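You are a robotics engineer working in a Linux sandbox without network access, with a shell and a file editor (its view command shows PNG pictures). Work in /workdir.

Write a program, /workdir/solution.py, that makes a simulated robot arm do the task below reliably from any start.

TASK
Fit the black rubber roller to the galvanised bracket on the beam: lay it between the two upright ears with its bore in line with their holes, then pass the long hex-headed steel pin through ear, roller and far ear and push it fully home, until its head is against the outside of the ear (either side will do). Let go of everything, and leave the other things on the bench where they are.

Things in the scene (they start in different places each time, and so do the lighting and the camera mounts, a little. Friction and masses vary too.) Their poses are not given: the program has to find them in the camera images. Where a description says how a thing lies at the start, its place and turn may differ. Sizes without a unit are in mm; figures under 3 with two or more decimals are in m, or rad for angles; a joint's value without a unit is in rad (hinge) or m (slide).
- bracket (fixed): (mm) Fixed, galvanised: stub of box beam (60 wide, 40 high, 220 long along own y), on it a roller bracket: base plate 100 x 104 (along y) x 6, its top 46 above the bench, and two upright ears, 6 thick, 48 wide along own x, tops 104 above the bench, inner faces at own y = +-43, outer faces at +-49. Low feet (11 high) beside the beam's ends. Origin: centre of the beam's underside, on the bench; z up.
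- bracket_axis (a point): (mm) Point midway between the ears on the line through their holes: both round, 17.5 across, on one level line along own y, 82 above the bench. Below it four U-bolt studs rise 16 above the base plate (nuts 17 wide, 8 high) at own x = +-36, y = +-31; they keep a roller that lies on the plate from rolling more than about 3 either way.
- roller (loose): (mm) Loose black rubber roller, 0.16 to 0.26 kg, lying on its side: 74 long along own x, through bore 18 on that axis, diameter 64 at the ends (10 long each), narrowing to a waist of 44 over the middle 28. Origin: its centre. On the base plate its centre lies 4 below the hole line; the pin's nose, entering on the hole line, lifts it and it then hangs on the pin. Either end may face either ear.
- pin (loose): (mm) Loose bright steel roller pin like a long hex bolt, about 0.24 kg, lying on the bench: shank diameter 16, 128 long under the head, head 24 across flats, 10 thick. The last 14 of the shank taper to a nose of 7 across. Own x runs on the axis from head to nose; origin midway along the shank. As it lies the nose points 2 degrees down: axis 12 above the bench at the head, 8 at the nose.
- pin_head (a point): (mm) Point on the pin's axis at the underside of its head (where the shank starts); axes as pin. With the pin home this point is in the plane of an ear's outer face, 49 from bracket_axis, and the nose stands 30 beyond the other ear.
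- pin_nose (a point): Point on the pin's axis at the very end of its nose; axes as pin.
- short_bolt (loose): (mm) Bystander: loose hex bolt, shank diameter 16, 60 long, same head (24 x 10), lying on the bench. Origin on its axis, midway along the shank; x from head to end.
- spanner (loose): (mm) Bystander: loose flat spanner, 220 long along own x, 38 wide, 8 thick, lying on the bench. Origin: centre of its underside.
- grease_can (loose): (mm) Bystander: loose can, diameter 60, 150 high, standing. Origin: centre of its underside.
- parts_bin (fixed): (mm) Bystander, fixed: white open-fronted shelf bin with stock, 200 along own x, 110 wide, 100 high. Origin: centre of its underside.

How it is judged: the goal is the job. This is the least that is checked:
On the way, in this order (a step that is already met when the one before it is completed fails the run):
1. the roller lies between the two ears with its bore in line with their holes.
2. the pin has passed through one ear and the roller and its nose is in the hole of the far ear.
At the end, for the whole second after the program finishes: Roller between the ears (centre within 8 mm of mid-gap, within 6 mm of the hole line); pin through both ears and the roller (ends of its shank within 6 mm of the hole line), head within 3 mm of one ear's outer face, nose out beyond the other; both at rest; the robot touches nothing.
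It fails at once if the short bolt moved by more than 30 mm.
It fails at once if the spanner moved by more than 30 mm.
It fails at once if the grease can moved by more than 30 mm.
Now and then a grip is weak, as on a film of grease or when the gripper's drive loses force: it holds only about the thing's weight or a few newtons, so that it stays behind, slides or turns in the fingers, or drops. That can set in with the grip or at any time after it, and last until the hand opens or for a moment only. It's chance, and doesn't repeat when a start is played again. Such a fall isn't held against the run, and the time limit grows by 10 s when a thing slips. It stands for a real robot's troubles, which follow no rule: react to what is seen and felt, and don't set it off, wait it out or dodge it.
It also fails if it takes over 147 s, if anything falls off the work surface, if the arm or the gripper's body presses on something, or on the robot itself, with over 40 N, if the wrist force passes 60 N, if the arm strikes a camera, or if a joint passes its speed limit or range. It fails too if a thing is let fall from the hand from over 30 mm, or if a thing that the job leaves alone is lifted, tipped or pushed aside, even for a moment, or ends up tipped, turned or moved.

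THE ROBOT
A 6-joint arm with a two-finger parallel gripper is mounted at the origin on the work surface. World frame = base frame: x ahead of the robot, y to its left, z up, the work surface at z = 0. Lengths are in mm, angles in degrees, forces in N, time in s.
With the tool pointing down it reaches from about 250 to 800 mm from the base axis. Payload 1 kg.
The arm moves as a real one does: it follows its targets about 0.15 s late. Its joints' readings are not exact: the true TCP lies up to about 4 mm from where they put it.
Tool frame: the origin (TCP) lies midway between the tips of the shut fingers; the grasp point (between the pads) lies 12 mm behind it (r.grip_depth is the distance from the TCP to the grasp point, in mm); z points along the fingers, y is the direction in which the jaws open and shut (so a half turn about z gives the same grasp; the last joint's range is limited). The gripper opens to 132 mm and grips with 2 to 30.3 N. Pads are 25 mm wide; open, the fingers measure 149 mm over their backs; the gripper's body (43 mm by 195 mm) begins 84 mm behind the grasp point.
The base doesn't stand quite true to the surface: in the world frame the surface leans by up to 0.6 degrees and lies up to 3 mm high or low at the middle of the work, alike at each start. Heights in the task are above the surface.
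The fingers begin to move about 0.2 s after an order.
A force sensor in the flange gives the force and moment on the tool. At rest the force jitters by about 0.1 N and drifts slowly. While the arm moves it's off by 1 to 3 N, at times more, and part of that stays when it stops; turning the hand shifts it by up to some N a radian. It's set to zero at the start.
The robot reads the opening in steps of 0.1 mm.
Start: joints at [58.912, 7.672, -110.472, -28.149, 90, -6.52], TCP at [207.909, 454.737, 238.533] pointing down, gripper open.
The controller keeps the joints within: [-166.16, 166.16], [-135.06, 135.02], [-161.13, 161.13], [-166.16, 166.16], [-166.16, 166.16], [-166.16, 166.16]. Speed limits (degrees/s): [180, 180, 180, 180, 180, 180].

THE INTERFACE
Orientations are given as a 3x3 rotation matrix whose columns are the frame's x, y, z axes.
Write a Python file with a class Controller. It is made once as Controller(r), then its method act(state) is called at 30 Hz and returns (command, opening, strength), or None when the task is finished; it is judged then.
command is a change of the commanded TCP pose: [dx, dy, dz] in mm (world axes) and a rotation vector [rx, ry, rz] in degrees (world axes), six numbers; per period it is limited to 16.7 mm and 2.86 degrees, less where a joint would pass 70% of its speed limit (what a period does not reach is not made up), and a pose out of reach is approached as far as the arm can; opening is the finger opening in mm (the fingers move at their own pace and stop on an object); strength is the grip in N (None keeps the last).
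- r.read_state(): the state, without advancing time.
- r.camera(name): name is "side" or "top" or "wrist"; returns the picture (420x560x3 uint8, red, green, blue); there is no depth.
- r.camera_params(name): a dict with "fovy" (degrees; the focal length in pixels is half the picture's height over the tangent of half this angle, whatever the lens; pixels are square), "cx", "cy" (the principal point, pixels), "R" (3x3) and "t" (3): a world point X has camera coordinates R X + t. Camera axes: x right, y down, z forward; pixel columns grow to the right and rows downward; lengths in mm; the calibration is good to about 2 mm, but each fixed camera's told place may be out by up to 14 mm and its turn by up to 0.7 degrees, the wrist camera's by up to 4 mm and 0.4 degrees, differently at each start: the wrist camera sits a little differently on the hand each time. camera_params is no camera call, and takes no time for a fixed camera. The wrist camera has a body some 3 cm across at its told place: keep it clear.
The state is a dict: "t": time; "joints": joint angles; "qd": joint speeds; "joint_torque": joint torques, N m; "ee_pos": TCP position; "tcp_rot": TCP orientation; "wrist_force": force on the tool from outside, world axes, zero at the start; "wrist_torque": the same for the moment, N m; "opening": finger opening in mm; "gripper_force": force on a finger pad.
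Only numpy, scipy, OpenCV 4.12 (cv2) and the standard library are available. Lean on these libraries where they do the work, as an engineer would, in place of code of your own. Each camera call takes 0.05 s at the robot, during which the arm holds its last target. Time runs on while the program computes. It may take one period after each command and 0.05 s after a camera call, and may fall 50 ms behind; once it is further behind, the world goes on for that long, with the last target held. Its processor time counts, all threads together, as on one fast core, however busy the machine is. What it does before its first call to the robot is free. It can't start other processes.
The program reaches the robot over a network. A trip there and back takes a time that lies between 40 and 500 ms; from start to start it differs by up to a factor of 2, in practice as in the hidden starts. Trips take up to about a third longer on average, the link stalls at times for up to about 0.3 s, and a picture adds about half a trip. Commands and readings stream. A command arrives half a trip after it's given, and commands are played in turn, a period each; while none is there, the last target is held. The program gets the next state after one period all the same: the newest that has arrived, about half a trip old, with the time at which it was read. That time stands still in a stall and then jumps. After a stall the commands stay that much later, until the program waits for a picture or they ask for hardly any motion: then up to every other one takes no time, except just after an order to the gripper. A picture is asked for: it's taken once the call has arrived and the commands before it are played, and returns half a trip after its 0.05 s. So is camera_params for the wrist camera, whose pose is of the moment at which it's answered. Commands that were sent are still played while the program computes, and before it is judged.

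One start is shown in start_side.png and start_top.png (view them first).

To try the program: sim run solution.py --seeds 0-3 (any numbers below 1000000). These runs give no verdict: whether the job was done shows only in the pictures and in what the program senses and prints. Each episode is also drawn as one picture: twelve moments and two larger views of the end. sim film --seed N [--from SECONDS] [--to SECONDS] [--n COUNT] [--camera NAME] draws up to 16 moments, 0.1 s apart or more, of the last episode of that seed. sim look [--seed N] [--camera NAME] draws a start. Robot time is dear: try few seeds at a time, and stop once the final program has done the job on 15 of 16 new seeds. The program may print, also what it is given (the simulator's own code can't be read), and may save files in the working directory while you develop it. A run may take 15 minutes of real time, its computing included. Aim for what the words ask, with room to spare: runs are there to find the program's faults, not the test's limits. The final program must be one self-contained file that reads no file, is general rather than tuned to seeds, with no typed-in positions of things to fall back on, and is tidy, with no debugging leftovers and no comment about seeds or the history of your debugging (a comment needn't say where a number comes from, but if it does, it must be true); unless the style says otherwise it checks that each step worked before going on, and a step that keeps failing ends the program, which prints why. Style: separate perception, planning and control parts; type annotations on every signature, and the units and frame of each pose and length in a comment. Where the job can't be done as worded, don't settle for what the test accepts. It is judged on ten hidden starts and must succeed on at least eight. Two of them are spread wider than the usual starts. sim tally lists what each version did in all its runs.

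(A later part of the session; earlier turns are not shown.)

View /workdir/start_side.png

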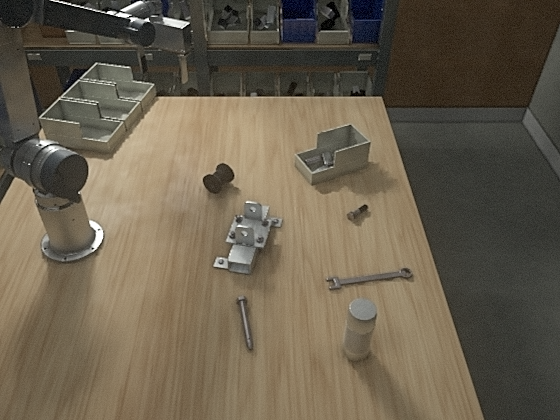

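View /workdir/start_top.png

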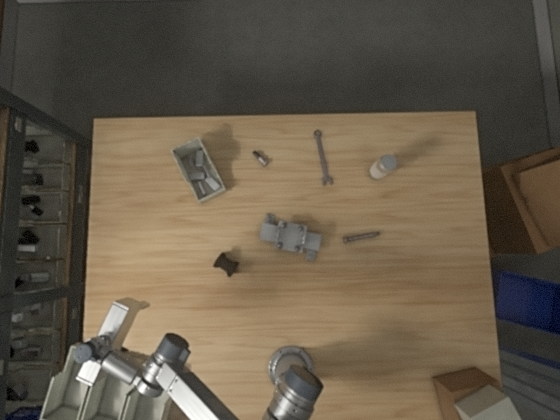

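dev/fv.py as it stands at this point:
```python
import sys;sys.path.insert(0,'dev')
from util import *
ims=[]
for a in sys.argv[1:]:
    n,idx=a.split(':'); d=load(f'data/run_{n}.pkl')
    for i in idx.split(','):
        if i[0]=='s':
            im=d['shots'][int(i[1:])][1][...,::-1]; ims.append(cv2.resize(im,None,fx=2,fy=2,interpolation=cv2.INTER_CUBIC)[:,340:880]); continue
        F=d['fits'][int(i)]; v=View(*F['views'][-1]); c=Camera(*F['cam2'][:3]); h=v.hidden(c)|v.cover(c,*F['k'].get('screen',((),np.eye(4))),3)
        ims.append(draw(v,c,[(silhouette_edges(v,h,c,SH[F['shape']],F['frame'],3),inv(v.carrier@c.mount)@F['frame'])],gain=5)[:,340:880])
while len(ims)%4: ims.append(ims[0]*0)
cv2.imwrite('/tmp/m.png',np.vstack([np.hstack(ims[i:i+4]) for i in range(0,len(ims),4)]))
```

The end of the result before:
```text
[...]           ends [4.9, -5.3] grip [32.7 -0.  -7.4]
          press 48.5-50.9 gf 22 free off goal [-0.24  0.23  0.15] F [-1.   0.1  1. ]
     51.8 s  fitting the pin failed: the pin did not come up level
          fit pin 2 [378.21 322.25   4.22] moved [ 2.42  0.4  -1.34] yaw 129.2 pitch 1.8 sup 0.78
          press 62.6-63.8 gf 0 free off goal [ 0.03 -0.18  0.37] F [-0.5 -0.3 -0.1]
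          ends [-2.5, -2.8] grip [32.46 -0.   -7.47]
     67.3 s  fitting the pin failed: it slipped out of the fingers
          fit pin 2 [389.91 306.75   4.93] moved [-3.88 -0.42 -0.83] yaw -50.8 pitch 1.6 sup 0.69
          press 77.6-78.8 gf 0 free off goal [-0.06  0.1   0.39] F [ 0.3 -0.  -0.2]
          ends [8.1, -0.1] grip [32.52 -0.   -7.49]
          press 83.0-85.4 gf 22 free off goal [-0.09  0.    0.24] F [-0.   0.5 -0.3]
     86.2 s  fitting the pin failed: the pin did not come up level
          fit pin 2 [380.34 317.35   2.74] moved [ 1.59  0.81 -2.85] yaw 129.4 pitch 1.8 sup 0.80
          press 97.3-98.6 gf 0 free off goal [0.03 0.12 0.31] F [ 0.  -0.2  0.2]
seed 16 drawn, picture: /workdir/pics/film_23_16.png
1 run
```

```bash
cd /workdir; sim film --seed 16 --from 38 --to 100 --n 16 --camera wrist; python3 -c "
import pickle
d=pickle.load(open('data/run_215646578.pkl','rb'));print([(i,round(s[2]['t'],1)) for i,s in enumerate(d['shots'])])"; rm /tmp/m.png; python3 dev/fv.py 215646578:s11,s13,s14,s16,s17,s20 215752684:s13,s14
```

View /tmp/m.png

```text
picture: /workdir/pics/part_2_16.png
[(0, 0.5), (1, 5.7), (2, 9.2), (3, 12.4), (4, 15.9), (5, 17.7), (6, 26.7), (7, 33.6), (8, 38.2), (9, 40.5), (10, 47.6), (11, 50.6), (12, 53.3), (13, 55.7), (14, 62.6), (15, 71.1), (16, 73.4), (17, 81.4), (18, 91.4), (19, 93.6), (20, 101.2)]
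```

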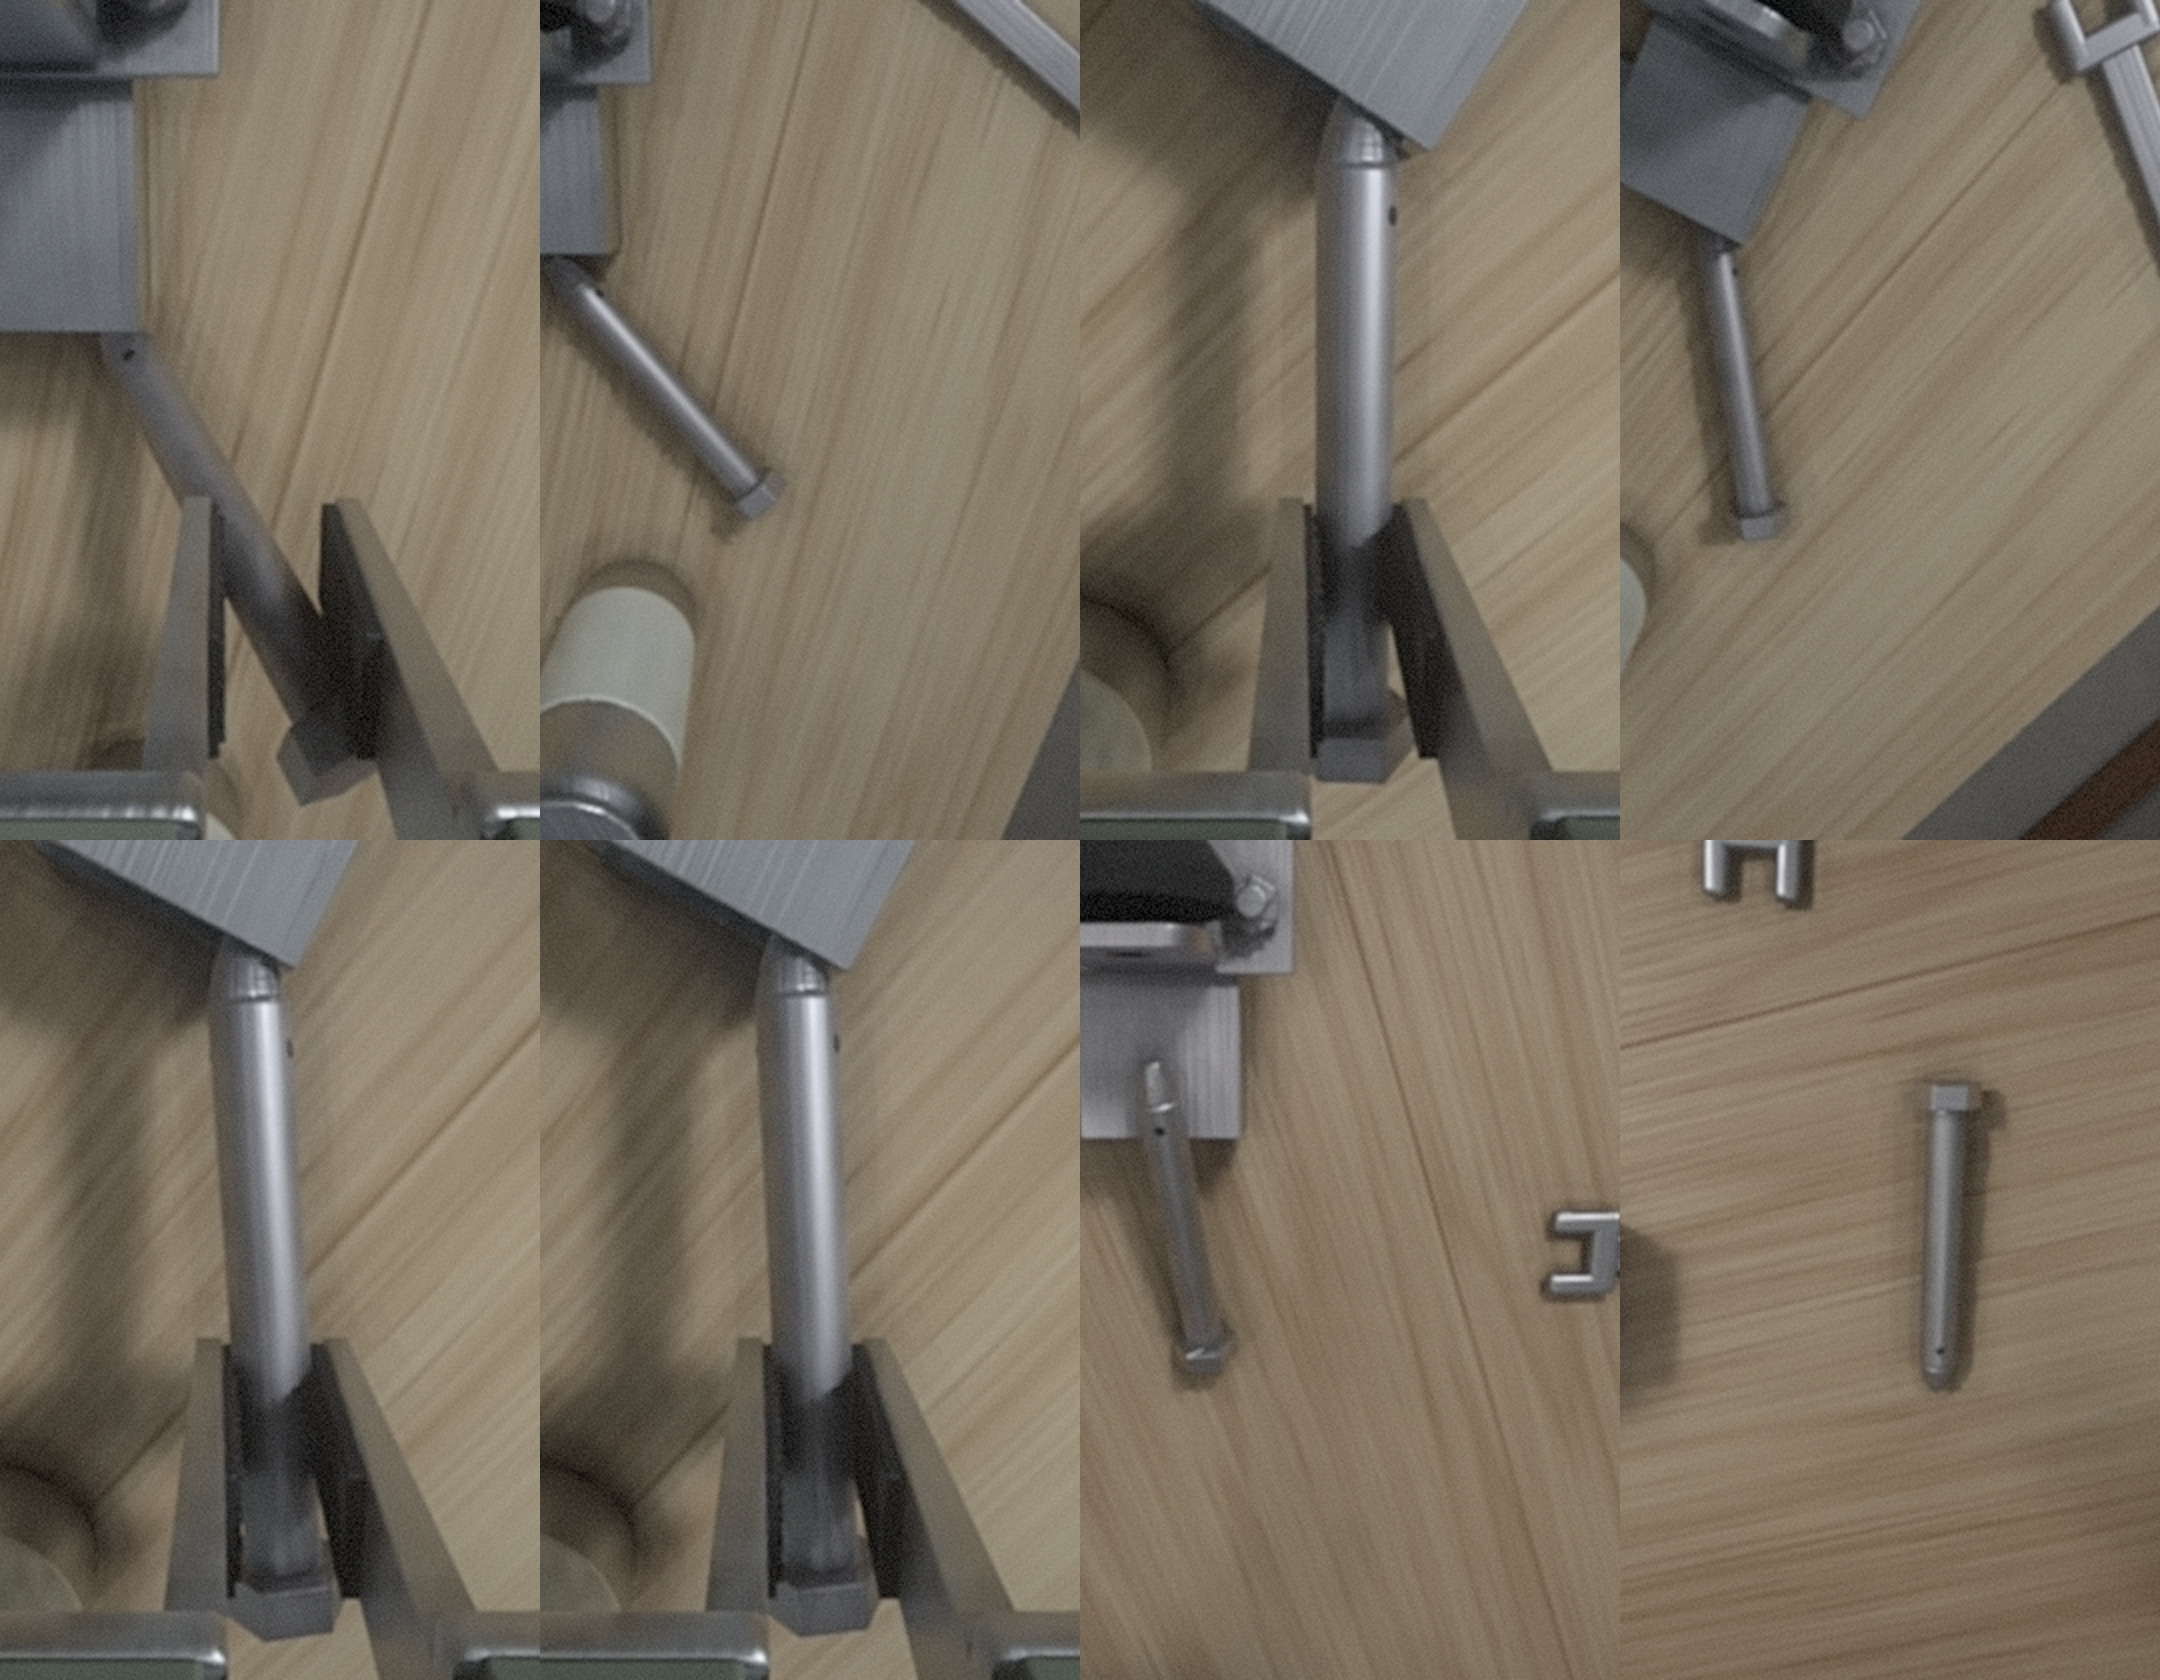

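```bash
cd /workdir; wc -l src/*.py; cat src/a_geometry.py src/b_perception.py
```

```bash
cd /workdir; cat src/c_planning.py src/d_arm.py
```

```bash
cd /workdir; cat src/e_task.py
```

```text
  154 src/a_geometry.py
  405 src/b_perception.py
  325 src/c_planning.py
  181 src/d_arm.py
  370 src/e_task.py
 1435 total
"""Fit the rubber roller between the bracket's ears and push the pin home through it.

The file has four parts: geometry and models, perception, planning, control.

Conventions, unless a comment says otherwise: lengths in mm, angles in degrees,
forces in N, times in s.  A pose is a 4x4 matrix that takes a thing's own frame
to the world (robot base) frame; "hand" is the pose of the tool frame, and a
"grip" is the pose of a thing in the tool frame.
"""
from __future__ import annotations

import itertools
from dataclasses import dataclass, replace
from functools import cached_property
from typing import Any, Callable, Generator, Iterable, Sequence

import cv2
import numpy as np
from numpy.linalg import inv, norm
from scipy.ndimage import gaussian_filter1d
from scipy.optimize import least_squares
from scipy.spatial.transform import Rotation

cv2.setNumThreads(1)

Array = np.ndarray
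Pose = np.ndarray


class StepFailed(Exception):
    """A step did not have the effect it should; the message says why."""


# =============================================================================
# Geometry and models
# =============================================================================

def pose(shift: Sequence[float] = (0, 0, 0), turn: Sequence[float] = (0, 0, 0)) -> Pose:
    """Pose from a translation (mm) and a rotation vector (degrees)."""
    result = np.eye(4)
    result[:3, :3] = cv2.Rodrigues(np.radians(np.asarray(turn, float)))[0]
    result[:3, 3] = shift
    return result


def moved(frame: Pose, shift: Sequence[float]) -> Pose:
    """`frame` translated by `shift` (mm, axes of the frame it is given in)."""
    return pose(shift) @ frame


def apply(frame: Pose, points: Array) -> Array:
    """Points (mm) of `frame`, expressed in the frame that `frame` is given in."""
    return np.asarray(points, float) @ frame[:3, :3].T + frame[:3, 3]


def heading(frame: Pose) -> float:
    """Azimuth of the frame's x axis (degrees)."""
    return float(np.degrees(np.arctan2(frame[1, 0], frame[0, 0])))


def slope(frame: Pose) -> float:
    """Angle by which the frame's x axis points below its parent's xy plane (degrees)."""
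    return float(-np.degrees(np.arcsin(np.clip(frame[2, 0], -1, 1))))


def lying(position: Sequence[float], yaw: float, pitch: float = 0.0) -> Pose:
    """Pose with a level y axis; x has azimuth `yaw` and points down by `pitch`."""
    return pose(position, (0, 0, yaw)) @ pose(turn=(0, pitch, 0))


def box(x: Sequence[float], y: Sequence[float], z: Sequence[float]) -> Array:
    """Corners (mm) of the box that spans the three intervals."""
    return np.array(list(itertools.product(x, y, z)), float)


def turned(*rings: tuple[float, float], sides: int = 32) -> Array:
    """Vertices (mm) of a convex solid about the x axis; each ring is (x, radius)."""
    angles = np.arange(sides) * 2 * np.pi / sides
    return np.vstack([np.c_[np.full(sides, x), r * np.cos(angles), r * np.sin(angles)]
                      for x, r in rings])


def ear(side: int) -> Array:
    """Vertices (mm, bracket frame) of the round-cornered ear at own y > 0 or < 0."""
    arc = np.linspace(0, np.pi / 2, 5)
    half = [(24, 46), *zip(12 + 12 * np.cos(arc), 92 + 12 * np.sin(arc))]
    profile = half + [(-x, z) for x, z in half]
    return np.array([(x, side * y, z) for x, z in profile for y in (43, 49)])


@dataclass(frozen=True, eq=False)
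class Shape:
    """A thing as a union of convex parts."""
    name: str
    parts: tuple[Array, ...]   # vertices, mm, own frame
    rest_height: float = 0.0   # own origin above the bench as it lies, mm
    rest_pitch: float = 0.0    # own x below the horizontal as it lies, degrees
    period: int = 180          # turn about the vertical after which it looks alike
    black: bool = False        # told from the bench by darkness instead of greyness


# Bracket frame, mm.
HOLE_HEIGHT = 82.0
EAR_OUTER = 49.0
ROLLER_SEAT_HEIGHT = 78.0
# Pin frame, mm: x of the nose, and of the head's underside and top.
PIN_NOSE, PIN_NECK, PIN_TOP = 64.0, -64.0, -74.0
SHANK, WAIST = 16.0, 44.0  # diameters at which the pin and the roller are held, mm

# Plate and feet are sized as they show: their rims mirror the bench.
BRACKET = Shape("bracket", (
    box((-30, 30), (-110, 110), (0, 40)), box((-49.7, 49.7), (-51.7, 51.7), (44, 46)), ear(1), ear(-1),
    box((30, 70.2), (70.5, 105.3), (2, 4)), box((-70.2, -30), (-105.3, -70.5), (2, 4))))
EARS = BRACKET.parts[2:4]
STUDS = tuple(box((x - 6, x + 6), (y - 6, y + 6), (46, 62)) for x in (-36, 36) for y in (-31, 31))
ROLLER = Shape("roller", (
    turned((-36.7, 32), (-27.3, 32), (-14, 22)), turned((-14, 22), (14, 22)),
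    turned((14, 22), (27.3, 32), (36.7, 32))), rest_height=32.0, black=True)
PIN = Shape("pin", (
    turned((PIN_TOP, 13.86), (PIN_NECK, 13.86), sides=6),
    turned((PIN_NECK, 8), (PIN_NOSE - 14, 8), (PIN_NOSE, 3.5))),
    rest_height=10.0, rest_pitch=1.8, period=360)
BIN = Shape("parts bin", (box((-100, 100), (-55, 55), (0, 55)),
                          box((-10, 100), (-55, 55), (55, 100))), period=360)
CAN = Shape("grease can", (turned((0, 30), (150, 30), sides=16)[:, [1, 2, 0]],), period=1)
SPANNER = Shape("spanner", (box((-110, 110), (-8, 8), (0, 8)),))
BOLT = Shape("short bolt", (box((-35, 35), (-9, 9), (0, 18)),))

# The hand, mm, tool frame.
FINGER_HALF_WIDTH = 12.5
FULL_OPENING = 132.0
GRIPPER_BODY = box((-21.5, 21.5), (-97.5, 97.5), (-135, -95.5))


def pad_lines(opening: float) -> list[tuple[Array, Array]]:
    """Ends (mm, tool frame) of the pads' tip and back edges, which show against the bench."""
    lines = []
    for y, tip, back in ((-opening / 2, -2.9, -9.6), (opening / 2, -0.1, -11.5)):
        lines += [(np.array([-8, y, tip]), np.array([8, y, tip])),
                  (np.array([back, y, -8]), np.array([back, y, -40]))]
    return lines


def fingers(opening: float) -> tuple[Array, ...]:
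    """Vertices (mm, tool frame) of the two tapered fingers and of their carriages."""
    half, width = opening / 2, (-FINGER_HALF_WIDTH, FINGER_HALF_WIDTH)
    parts = []
    for s in (-1, 1):
        parts.append(np.vstack([box(width, (s * half, s * (half + 8.5)), (0,)),
                                box(width, (s * half, s * (half + 15)), (-90,))]))
        parts.append(box((-16, 16), (s * half, s * (half + 30)), (-100, -90)))
    return tuple(parts)


# =============================================================================
# Perception
# =============================================================================

@dataclass(frozen=True, eq=False)
class Camera:
    """Pinhole camera."""
    mount: Pose      # camera in the tool frame (wrist) or the world frame (fixed), mm
    focal: float     # pixels
    centre: Array    # principal point, pixels

    @staticmethod
    def from_params(params: dict[str, Any], rows: int, carrier: Pose) -> Camera:
        """Camera from the robot's calibration; `carrier` is the pose it is mounted on."""
        from_world = pose(params["t"])
        from_world[:3, :3] = params["R"]
        focal = rows / 2 / np.tan(np.radians(params["fovy"] / 2))
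        return Camera(inv(from_world @ carrier), focal, np.array([params["cx"], params["cy"]]))

    def project(self, points: Array) -> Array:
        """Pixels of points given in the camera frame (mm)."""
        return points[:, :2] / np.maximum(points[:, 2:], 1.0) * self.focal + self.centre


@dataclass(eq=False)
class View:
    """A picture, with the maps in which things stand out from the wooden bench."""
    image: Array
    carrier: Pose                  # the hand for the wrist camera, identity for a fixed one
    opening: float | None = None   # finger opening, mm; None for a fixed camera

    @cached_property
    def rgb(self) -> Array:
        return self.image.astype(np.float32)

    @cached_property
    def warmth(self) -> Array:
        """Red less blue: high on wood, near zero on steel and rubber."""
        return cv2.GaussianBlur(self.rgb[..., 0] - self.rgb[..., 2], (0, 0), 0.6)

    @cached_property
    def tint(self) -> Array:
        """Warmth relative to brightness: 1 on wood, lit or shaded, and 0 on grey."""
        tint = self.warmth / cv2.GaussianBlur(self.rgb[..., 0] + self.rgb[..., 2] + 8, (0, 0), 1.5)
        wood = np.percentile(tint[::4, ::4], 70)
        return np.clip(tint / max(float(wood), 0.1), -0.2, 1.1)

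    @cached_property
    def light(self) -> Array:
        """Brightness: about 1 on lit wood."""
        light = cv2.GaussianBlur(self.rgb.mean(2), (0, 0), 0.8)
        return light / max(float(np.percentile(light[::4, ::4], 70)), 20.0)

    @cached_property
    def log_light(self) -> Array:
        """Logarithm of the brightness, in which black stands out more than shadow does."""
        return np.log(self.light + 0.12)

    def field(self, black: bool, reach: float) -> Array:
        """Map that rises from a black or a grey thing to the bench.

        For an edge search of more than 3 pixels it is one that shadows hardly
        affect; for a shorter search, one in which the edge is not displaced.
        """
        if black:
            return self.log_light if reach > 3 else 1.5 * self.light
        return self.tint if reach > 3 else 1.5 * self.warmth / max(float(np.median(self.warmth[::4, ::4])), 15)

    def evidence(self, shape: Shape) -> Array:
        """Per pixel, how much it looks like `shape` (1) rather than like the bench (0)."""
        if shape.black:
            return np.clip((-0.2 - self.log_light) / 0.6, 0, 1)
        if self.opening is None and shape in (PIN, SPANNER, BOLT):
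            # From afar thin things are too few pixels wide to lose the wood's tint.
            small = np.clip(self.warmth[::3, ::3] * 2, 0, 255).astype(np.uint8)
            wood = cv2.resize(cv2.medianBlur(small, 21), self.warmth.shape[::-1]) / np.float32(2)
            return np.clip(1.3 - 0.8 * self.warmth / np.maximum(wood, 10) - 0.5 * self.tint, 0, 1)
        return np.clip(1 - self.tint, 0, 1)

    def pixels(self, camera: Camera, points: Array) -> Array:
        """Pixels of world points (mm)."""
        return camera.project(apply(inv(self.carrier @ camera.mount), points))

    def cover(self, camera: Camera, parts: Iterable[Array], frame: Pose, margin: int) -> Array:
        """Mask of the pixels within `margin` pixels of the parts at world pose `frame`."""
        mask = np.zeros(self.image.shape[:2], np.uint8)
        for part in parts:
            hull = cv2.convexHull(self.pixels(camera, apply(frame, part)).round().astype(np.int32))
            cv2.fillConvexPoly(mask, hull, 1)
        return cv2.dilate(mask, np.ones((2 * margin + 1,) * 2, np.uint8)) > 0

    def hidden(self, camera: Camera) -> Array:
        """Mask of the pixels on or beside the gripper."""
        parts = () if self.opening is None else (*fingers(self.opening), GRIPPER_BODY)
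        return self.cover(camera, parts, self.carrier, 6)


def search(view: View, camera: Camera, evidence: Array, shape: Shape, around: Pose,
           reach: Sequence[float], turns: Iterable[float], cell: float,
           surround: float = 1.0) -> tuple[Pose, float]:
    """World pose at which the shape's silhouette best matches `evidence`, and its score.

    The shape is moved from `around` by up to `reach` (mm, world x and y) in steps
    of `cell` (mm), and turned about the vertical by each of `turns`.  The score is
    the mean evidence inside the silhouette less `surround` times that round it.
    """
    vertices = np.vstack(shape.parts)
    level = around[2, 3] + vertices[:, 2].mean()
    eye = (view.carrier @ camera.mount)[:3, 3]

    def on_level(points: Array) -> Array:
        rays = points - eye
        return (eye + rays * (level - eye[2]) / rays[:, 2:])[:, :2]

    rim = max(2, round(10 / cell))
    origin = around[:2, 3]
    half = int((norm(on_level(apply(around, vertices)) - origin, axis=1).max() + 10) / cell) + rim
    steps = (np.asarray(reach) / cell).astype(int)
    x, y = np.meshgrid(*(c + cell * np.arange(-n - half, n + half + 1) for c, n in zip(origin, steps)))
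    grid = view.pixels(camera, np.c_[x.ravel(), y.ravel(), np.full(x.size, level)])
    plan = cv2.remap(evidence, grid.reshape(*x.shape, 2).astype(np.float32), None, cv2.INTER_LINEAR)

    best, best_score = around, -np.inf
    for turn in turns:
        trial = pose(turn=(0, 0, turn)) @ around
        trial[:3, 3] = around[:3, 3]
        fine = np.zeros((4 * (2 * half + 1),) * 2, np.float32)
        for part in shape.parts:
            corners = ((on_level(apply(trial, part)) - origin) / cell + half) * 4 + 1.5
            cv2.fillConvexPoly(fine, cv2.convexHull(corners.round().astype(np.int32)), 1.0)
        inside = cv2.resize(fine, None, fx=0.25, fy=0.25, interpolation=cv2.INTER_AREA)
        ring = cv2.dilate(inside, cv2.getStructuringElement(cv2.MORPH_ELLIPSE, (2 * rim + 1,) * 2)) - inside
        template = inside / inside.sum() - surround * ring / ring.sum()
        scores = cv2.matchTemplate(plan, template, cv2.TM_CCORR)
        _, score, _, at = cv2.minMaxLoc(scores)
        if score > best_score:
            best, best_score = moved(trial, [*((at - steps) * cell), 0]), score
    return best, best_score


# The part of the bench that is searched: centre and half sizes, mm, world x and y.
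SEARCH_CENTRE, SEARCH_REACH = (540.0, 0.0), (360.0, 600.0)


def survey(view: View, camera: Camera, hand: Pose, shapes: Iterable[Shape],
           known: dict[Shape, Pose]) -> dict[Shape, tuple[Pose, float]]:
    """Rough world pose and match score of each shape in an overhead view.

    The robot, with its tool at world pose `hand`, is blanked out, as is each thing that
    is `known` or has been found; so `shapes` should start with the most distinctive.
    """
    wrist = apply(hand, box((-45, 45), (-45, 45), (-290, -150)))
    arm = np.vstack([wrist, box((-90, 90), (-90, 90), (0, 600))])
    gripper = apply(hand, box((-25, 25), (-100, 100), (-180, 0)))
    robot = view.cover(camera, (arm, gripper), np.eye(4), 7)
    taken = robot.copy()
    for shape, frame in known.items():
        taken |= view.cover(camera, shape.parts, frame, 2)
    found = {}
    for shape in shapes:
        evidence = view.evidence(shape) * ~(robot if shape.black else taken)
        start = lying((*SEARCH_CENTRE, shape.rest_height), 0, shape.rest_pitch)
        step = 6 if shape in (PIN, SPANNER) else 12
        rough, _ = search(view, camera, evidence, shape, start, SEARCH_REACH,
                          range(0, min(shape.period, 180), step), 5.0)
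        turns = [flip + turn for flip in range(0, shape.period, 180) for turn in range(-10, 11, 2)]
        found[shape] = search(view, camera, evidence, shape, rough, (25, 25), turns, 2.5)
        taken |= view.cover(camera, shape.parts, found[shape][0], 2)
    return found


def outline(camera: Camera, parts: Sequence[Array], in_camera: Pose) -> tuple[Array, Array]:
    """Points (mm, own frame) spaced along the silhouette, and its outward pixel normals."""
    spacing, corner_gap = 4.0, 3.0  # pixels
    hulls = []
    for part in parts:
        pixels = camera.project(apply(in_camera, part))
        order = cv2.convexHull(pixels.astype(np.float32), returnPoints=False)[:, 0]
        sides = np.roll(pixels[order], -1, 0) - pixels[order]
        lengths = np.maximum(norm(sides, axis=1), 1e-6)
        hulls.append((part[order], pixels[order], lengths, sides[:, ::-1] * (1, -1) / lengths[:, None]))
    points, normals = [], []
    for index, (vertices, _, lengths, outward) in enumerate(hulls):
        ends = np.r_[0, np.cumsum(lengths)]
        along = np.arange(spacing / 2, ends[-1], spacing)
        side, before, after = (np.searchsorted(ends, (along + gap) % ends[-1], "right") - 1
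                               for gap in (0, -corner_gap, corner_gap))
        share = ((along - ends[side]) / lengths[side])[:, None]
        samples = vertices[side] * (1 - share) + np.roll(vertices, -1, 0)[side] * share
        keep = (outward[before] * outward[after]).sum(1) > 0.8
        outside = camera.project(apply(in_camera, samples)) + 3 * outward[side]
        for other, (_, corners, _, facing) in enumerate(hulls):
            if other != index:
                keep &= (outside @ facing.T - (corners * facing).sum(1)).max(1) > 2
        points.append(samples[keep])
        normals.append(outward[side][keep])
    return np.vstack(points), np.vstack(normals)


@dataclass
class Edges:
    """Model points matched with edges in one picture."""
    points: Array    # mm, the thing's own frame
    normals: Array   # outward, pixels
    seen: Array      # where the edge was found, pixels
    expected: int    # number of model points that were in view

    def errors(self, camera: Camera, in_camera: Pose) -> Array:
        """How far each model point lies outside its edge, pixels."""
        return ((camera.project(apply(in_camera, self.points)) - self.seen) * self.normals).sum(1)


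def match_edges(field: Array, hidden: Array, camera: Camera, in_camera: Pose,
                points: Array, normals: Array, reach: float) -> Edges:
    """Find where `field` rises outwards within `reach` pixels of each outline point."""
    pixels = camera.project(apply(in_camera, points))
    visible = ((pixels > 4) & (pixels < np.array(field.shape[::-1]) - 5)).all(1)
    visible[visible] = ~hidden[tuple(pixels[visible].round().astype(int).T[::-1])]
    points, normals, pixels = points[visible], normals[visible], pixels[visible]
    if not len(points):
        return Edges(points, normals, pixels, 0)
    offsets = np.arange(-reach - 1.5, reach + 1.6, 0.5)
    rays = (pixels[:, None] + normals[:, None] * offsets[:, None]).astype(np.float32)
    profile = cv2.remap(field, rays, None, cv2.INTER_LINEAR, borderMode=cv2.BORDER_REPLICATE)
    rise, offsets = cv2.GaussianBlur(profile[:, 4:] - profile[:, :-4], (5, 1), 1), offsets[2:-2]
    peak = (rise * (1 - 0.4 * (offsets / reach) ** 2))[:, 1:-1].argmax(1) + 1
    left, top, right = (rise[np.arange(len(peak)), peak + k] for k in (-1, 0, 1))
    shift = 0.25 * (left - right) / np.minimum(left - 2 * top + right, -1e-6)
    good = (top > 0.13) & (np.abs(shift) < 1.0)
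    seen = pixels + normals * (offsets[peak] + shift)[:, None]
    return Edges(points[good], normals[good], seen[good], len(points))


def silhouette_edges(view: View, hidden: Array, camera: Camera, shape: Shape, frame: Pose,
                     reach: float) -> Edges:
    """Edges near the silhouette of `shape` at world pose `frame`."""
    in_camera = inv(view.carrier @ camera.mount) @ frame
    points, normals = outline(camera, shape.parts, in_camera)
    if shape is BRACKET:  # the beam's upright faces mirror the bench, so its foot does not show
        shows = (points[:, 2] > 39) | (np.abs(points[:, 0]) > 31)
        points, normals = points[shows], normals[shows]
    return match_edges(view.field(shape.black, reach), hidden, camera, in_camera, points, normals, reach)


def pad_edges(view: View, camera: Camera, reach: float) -> Edges:
    """Edges near the free sides of the finger pads."""
    in_camera, points, normals = inv(camera.mount), [], []
    for ends in pad_lines(view.opening):
        first, last = camera.project(apply(in_camera, np.array(ends)))
        normal = (last - first)[::-1] * (1, -1) / norm(last - first)
        points.append(np.linspace(*ends, 14))
        normals.append(np.tile(normal * -np.sign(normal[0] * ends[0][1]), (14, 1)))
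    return match_edges(view.field(True, reach), np.zeros(view.light.shape, bool), camera, in_camera,
                       np.vstack(points), np.vstack(normals), reach)


@dataclass
class Fit:
    """Result of fitting a shape to pictures."""
    frame: Pose      # world pose of the thing, mm
    camera: Camera
    support: float   # share of the silhouette in view that lies on an edge


# How far the wrist camera may be from its told calibration: mm and degrees.
CAMERA_SPREAD = np.array([2.5, 2.5, 2.5, 0.2, 0.2, 0.2])


def fit(views: Sequence[View], camera: Camera, shape: Shape, start: Pose, spread: Sequence[float],
        reaches: Sequence[float] = (8, 5, 3), calibrate: bool = False,
        screen: tuple[Sequence[Array], Pose] = ((), np.eye(4))) -> Fit:
    """Refine a world pose until the shape's silhouette lies on the edges in all views.

    `spread` is how far the pose may be from `start` (mm and degrees, own axes), and
    `reaches` how far edges are looked for in each round (pixels).  `screen` gives
    parts, and their world pose, on which no edge is trusted.  With `calibrate` the
    wrist camera's mount is refined too, with the help of the finger pads.
    """
    # Unknowns, each in units of its spread: pose, edge bias (pixels), a small
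    # picture shift per view (pixels) for the arm's own errors, and the camera.
    scale = np.r_[spread, 1.5 if shape is PIN else 0.3, np.full(2 * len(views), 0.3),
                  CAMERA_SPREAD if calibrate else []]
    thinning = 0.85 if shape.black else 0.0  # pixels that blur takes off a black thing
    from_world = [inv(view.carrier) for view in views]
    hidden = [view.hidden(camera) | view.cover(camera, *screen, 3) for view in views]

    def unpack(x: Array) -> tuple[Pose, Camera]:
        v = x * scale
        lens = replace(camera, mount=camera.mount @ pose(v[-6:-3], v[-3:])) if calibrate else camera
        return start @ pose(v[:3], v[3:6]), lens

    def biased(points: Array) -> Array:
        # The pin's round flanks mirror the wood and so look too narrow; its ends do not.
        return (shape is not PIN) | ((points[:, 0] > PIN_NECK) & (points[:, 0] < PIN_NOSE - 0.3))

    def errors(x: Array) -> Array:
        frame, lens = unpack(x)
        v, from_tool = x * scale, inv(lens.mount)
        return np.concatenate([
            e.errors(lens, from_tool @ to_tool @ frame) + (v[6] - thinning) * biased(e.points)
            + e.normals @ v[7 + 2 * i:9 + 2 * i] for i, (e, to_tool) in enumerate(zip(edges, from_world))])

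    def residuals(x: Array) -> Array:
        lens = unpack(x)[1]
        pixels = np.concatenate([errors(x), *(e.errors(lens, inv(lens.mount)) for e in on_pads)])
        # Cauchy loss on the edges only, so that the priors keep their full pull.
        return np.r_[soft * np.sign(pixels) * np.sqrt(np.log1p((pixels / soft) ** 2)), x]

    x = np.zeros(len(scale))
    for reach in reaches:
        frame, lens = unpack(x)
        soft = reach / 4
        edges = [silhouette_edges(view, mask, lens, shape, frame, reach) for view, mask in zip(views, hidden)]
        on_pads = [pad_edges(view, lens, reach) for view in views if calibrate]
        x = least_squares(residuals, x, max_nfev=6).x
    matched = int((np.abs(errors(x)) < 1.5).sum())
    return Fit(*unpack(x), matched / max(sum(e.expected for e in edges), 30))


def pin_end_shifts(view: View, camera: Camera, grip: Pose) -> tuple[float | None, float | None]:
    """How far the held pin's head and nose appear ahead of where `grip` puts them.

    Both are in mm along the pin, or None for an end that is not found.  The head is
    found by its two edges, whatever lies behind it; the nose, as grey against wood.
    """
    shifts = np.arange(-9, 9.01, 0.1)

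    def rises(x: float, z: float, half_width: float) -> tuple[Array, Array]:
        """Rise of brightness and of warmth per mm, along a strip of the pin about own `x`."""
        along, across = np.meshgrid(x + shifts, np.linspace(-half_width, half_width, 15))
        points = np.c_[along.ravel(), across.ravel(), np.full(along.size, z)]
        pixels = view.pixels(camera, apply(view.carrier @ grip, points)).astype(np.float32)
        rgb = cv2.remap(view.rgb, pixels.reshape(*along.shape, 2), None, cv2.INTER_LINEAR,
                        borderMode=cv2.BORDER_REPLICATE).mean(0)
        rise = gaussian_filter1d(rgb, 3.5, axis=0, order=1, mode="nearest") * 10
        return rise.mean(1), rise[:, 0] - rise[:, 2]

    def peak(strength: Array, least: float) -> float | None:
        best = int(strength.argmax())
        return float(shifts[best]) if strength[best] > least and abs(shifts[best]) < 8.8 else None

    neck, top = (np.hypot(light, 1.5 * warmth)
                 for light, warmth in (rises(x, 12, 3.5) for x in (PIN_NECK, PIN_TOP)))
    return peak(np.sqrt(neck * top), 7), peak(rises(PIN_NOSE, 3.5, 2.0)[1], 4)


def grip_from_ends(camera: Camera, grip: Pose, head: float, nose: float) -> Pose:
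    """The pin's grip, slid and raised in the light of its ends' shifts (mm)."""
    eye = (inv(grip) @ camera.mount)[:3, 3]
    ends = (((PIN_NECK + PIN_TOP) / 2, 12), (PIN_NOSE, 3.5))
    at_head, at_nose = ((x - eye[0]) / (eye[2] - z) for x, z in ends)
    # The height as grasped is about as well known as the one seen, so they are averaged.
    up = 0.5 * (nose - head) / (at_nose - at_head)
    return grip @ pose(((head + nose - up * (at_head + at_nose)) / 2, 0, up))


def loose_poses(view: View, camera: Camera, shape: Shape, guess: Pose, bench: float,
                others: dict[Shape, Pose]) -> list[tuple[Pose, float, bool]]:
    """Ways in which the roller or the pin may lie near `guess` in a wrist view.

    Each is (world pose, match score, whether it is on the bench); `bench` is the
    bench's world z (mm).  Near the bracket a dropped thing may also lie on it, lean
    against it or stick in a hole.
    """
    evidence, unknown = view.evidence(shape), view.hidden(camera)
    if not shape.black:
        for other, frame in others.items():
            unknown |= view.cover(camera, other.parts, frame, 2 if other is BRACKET else 8)
    evidence = np.where(unknown, np.float32(0.3), evidence)

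    def best_match(height: float, pitch: float) -> tuple[Pose, float]:
        start = lying((*guess[:2, 3], bench + height), 0, pitch)
        rough, _ = search(view, camera, evidence, shape, start, (90, 90), range(0, shape.period, 6), 3.0, 0.6)
        flips = [lying(rough[:3, 3], heading(rough) + flip, pitch) for flip in range(0, shape.period, 180)]
        return max((search(view, camera, evidence, shape, frame, (12, 12), range(-6, 7, 2), 1.0, 0.6)
                    for frame in flips), key=lambda match: match[1])

    flat = best_match(shape.rest_height, shape.rest_pitch)
    ways = [(*flat, True)]
    middle = apply(inv(others[BRACKET]), flat[0][:3, 3])
    if abs(middle[0]) < 110 and abs(middle[1]) < 190:
        propped = ([(80, 0), (60, 30), (60, -30), (100, 20), (100, -20)] if shape is ROLLER
                   else [(78, -6), (32, -18), (32, 18), (50, 0)])  # (height, pitch)
        ways += [(*best_match(*way), False) for way in propped]
    return ways


def locate_loose(views: Sequence[View], camera: Camera, shape: Shape,
                 ways: Iterable[tuple[Pose, float, bool]], bracket: Pose) -> Pose | None:
    """World pose from the way of lying that fits the wrist views best, if any fits."""
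    screen = (EARS if shape.black else BRACKET.parts, bracket)
    last = 3 if shape.black else 4  # the pin's own shadow lies right beside it
    best, best_support = None, 0.45
    for start, _, on_bench in ways:
        spread = (5, 5, 2.5, 0.01, 0.3, 5) if on_bench else (8, 8, 15, 0.01, 12, 5)
        reaches = (8, 5, last, last) if on_bench else (14, 10, 6, last, last)
        result = fit(views, camera, shape, start, spread, reaches, screen=screen)
        support = result.support - (0 if on_bench else 0.08)
        if support > best_support:
            best, best_support = lying(result.frame[:3, 3], heading(result.frame), slope(result.frame)), support
        if on_bench and support > 0.7:
            break
    return best
```

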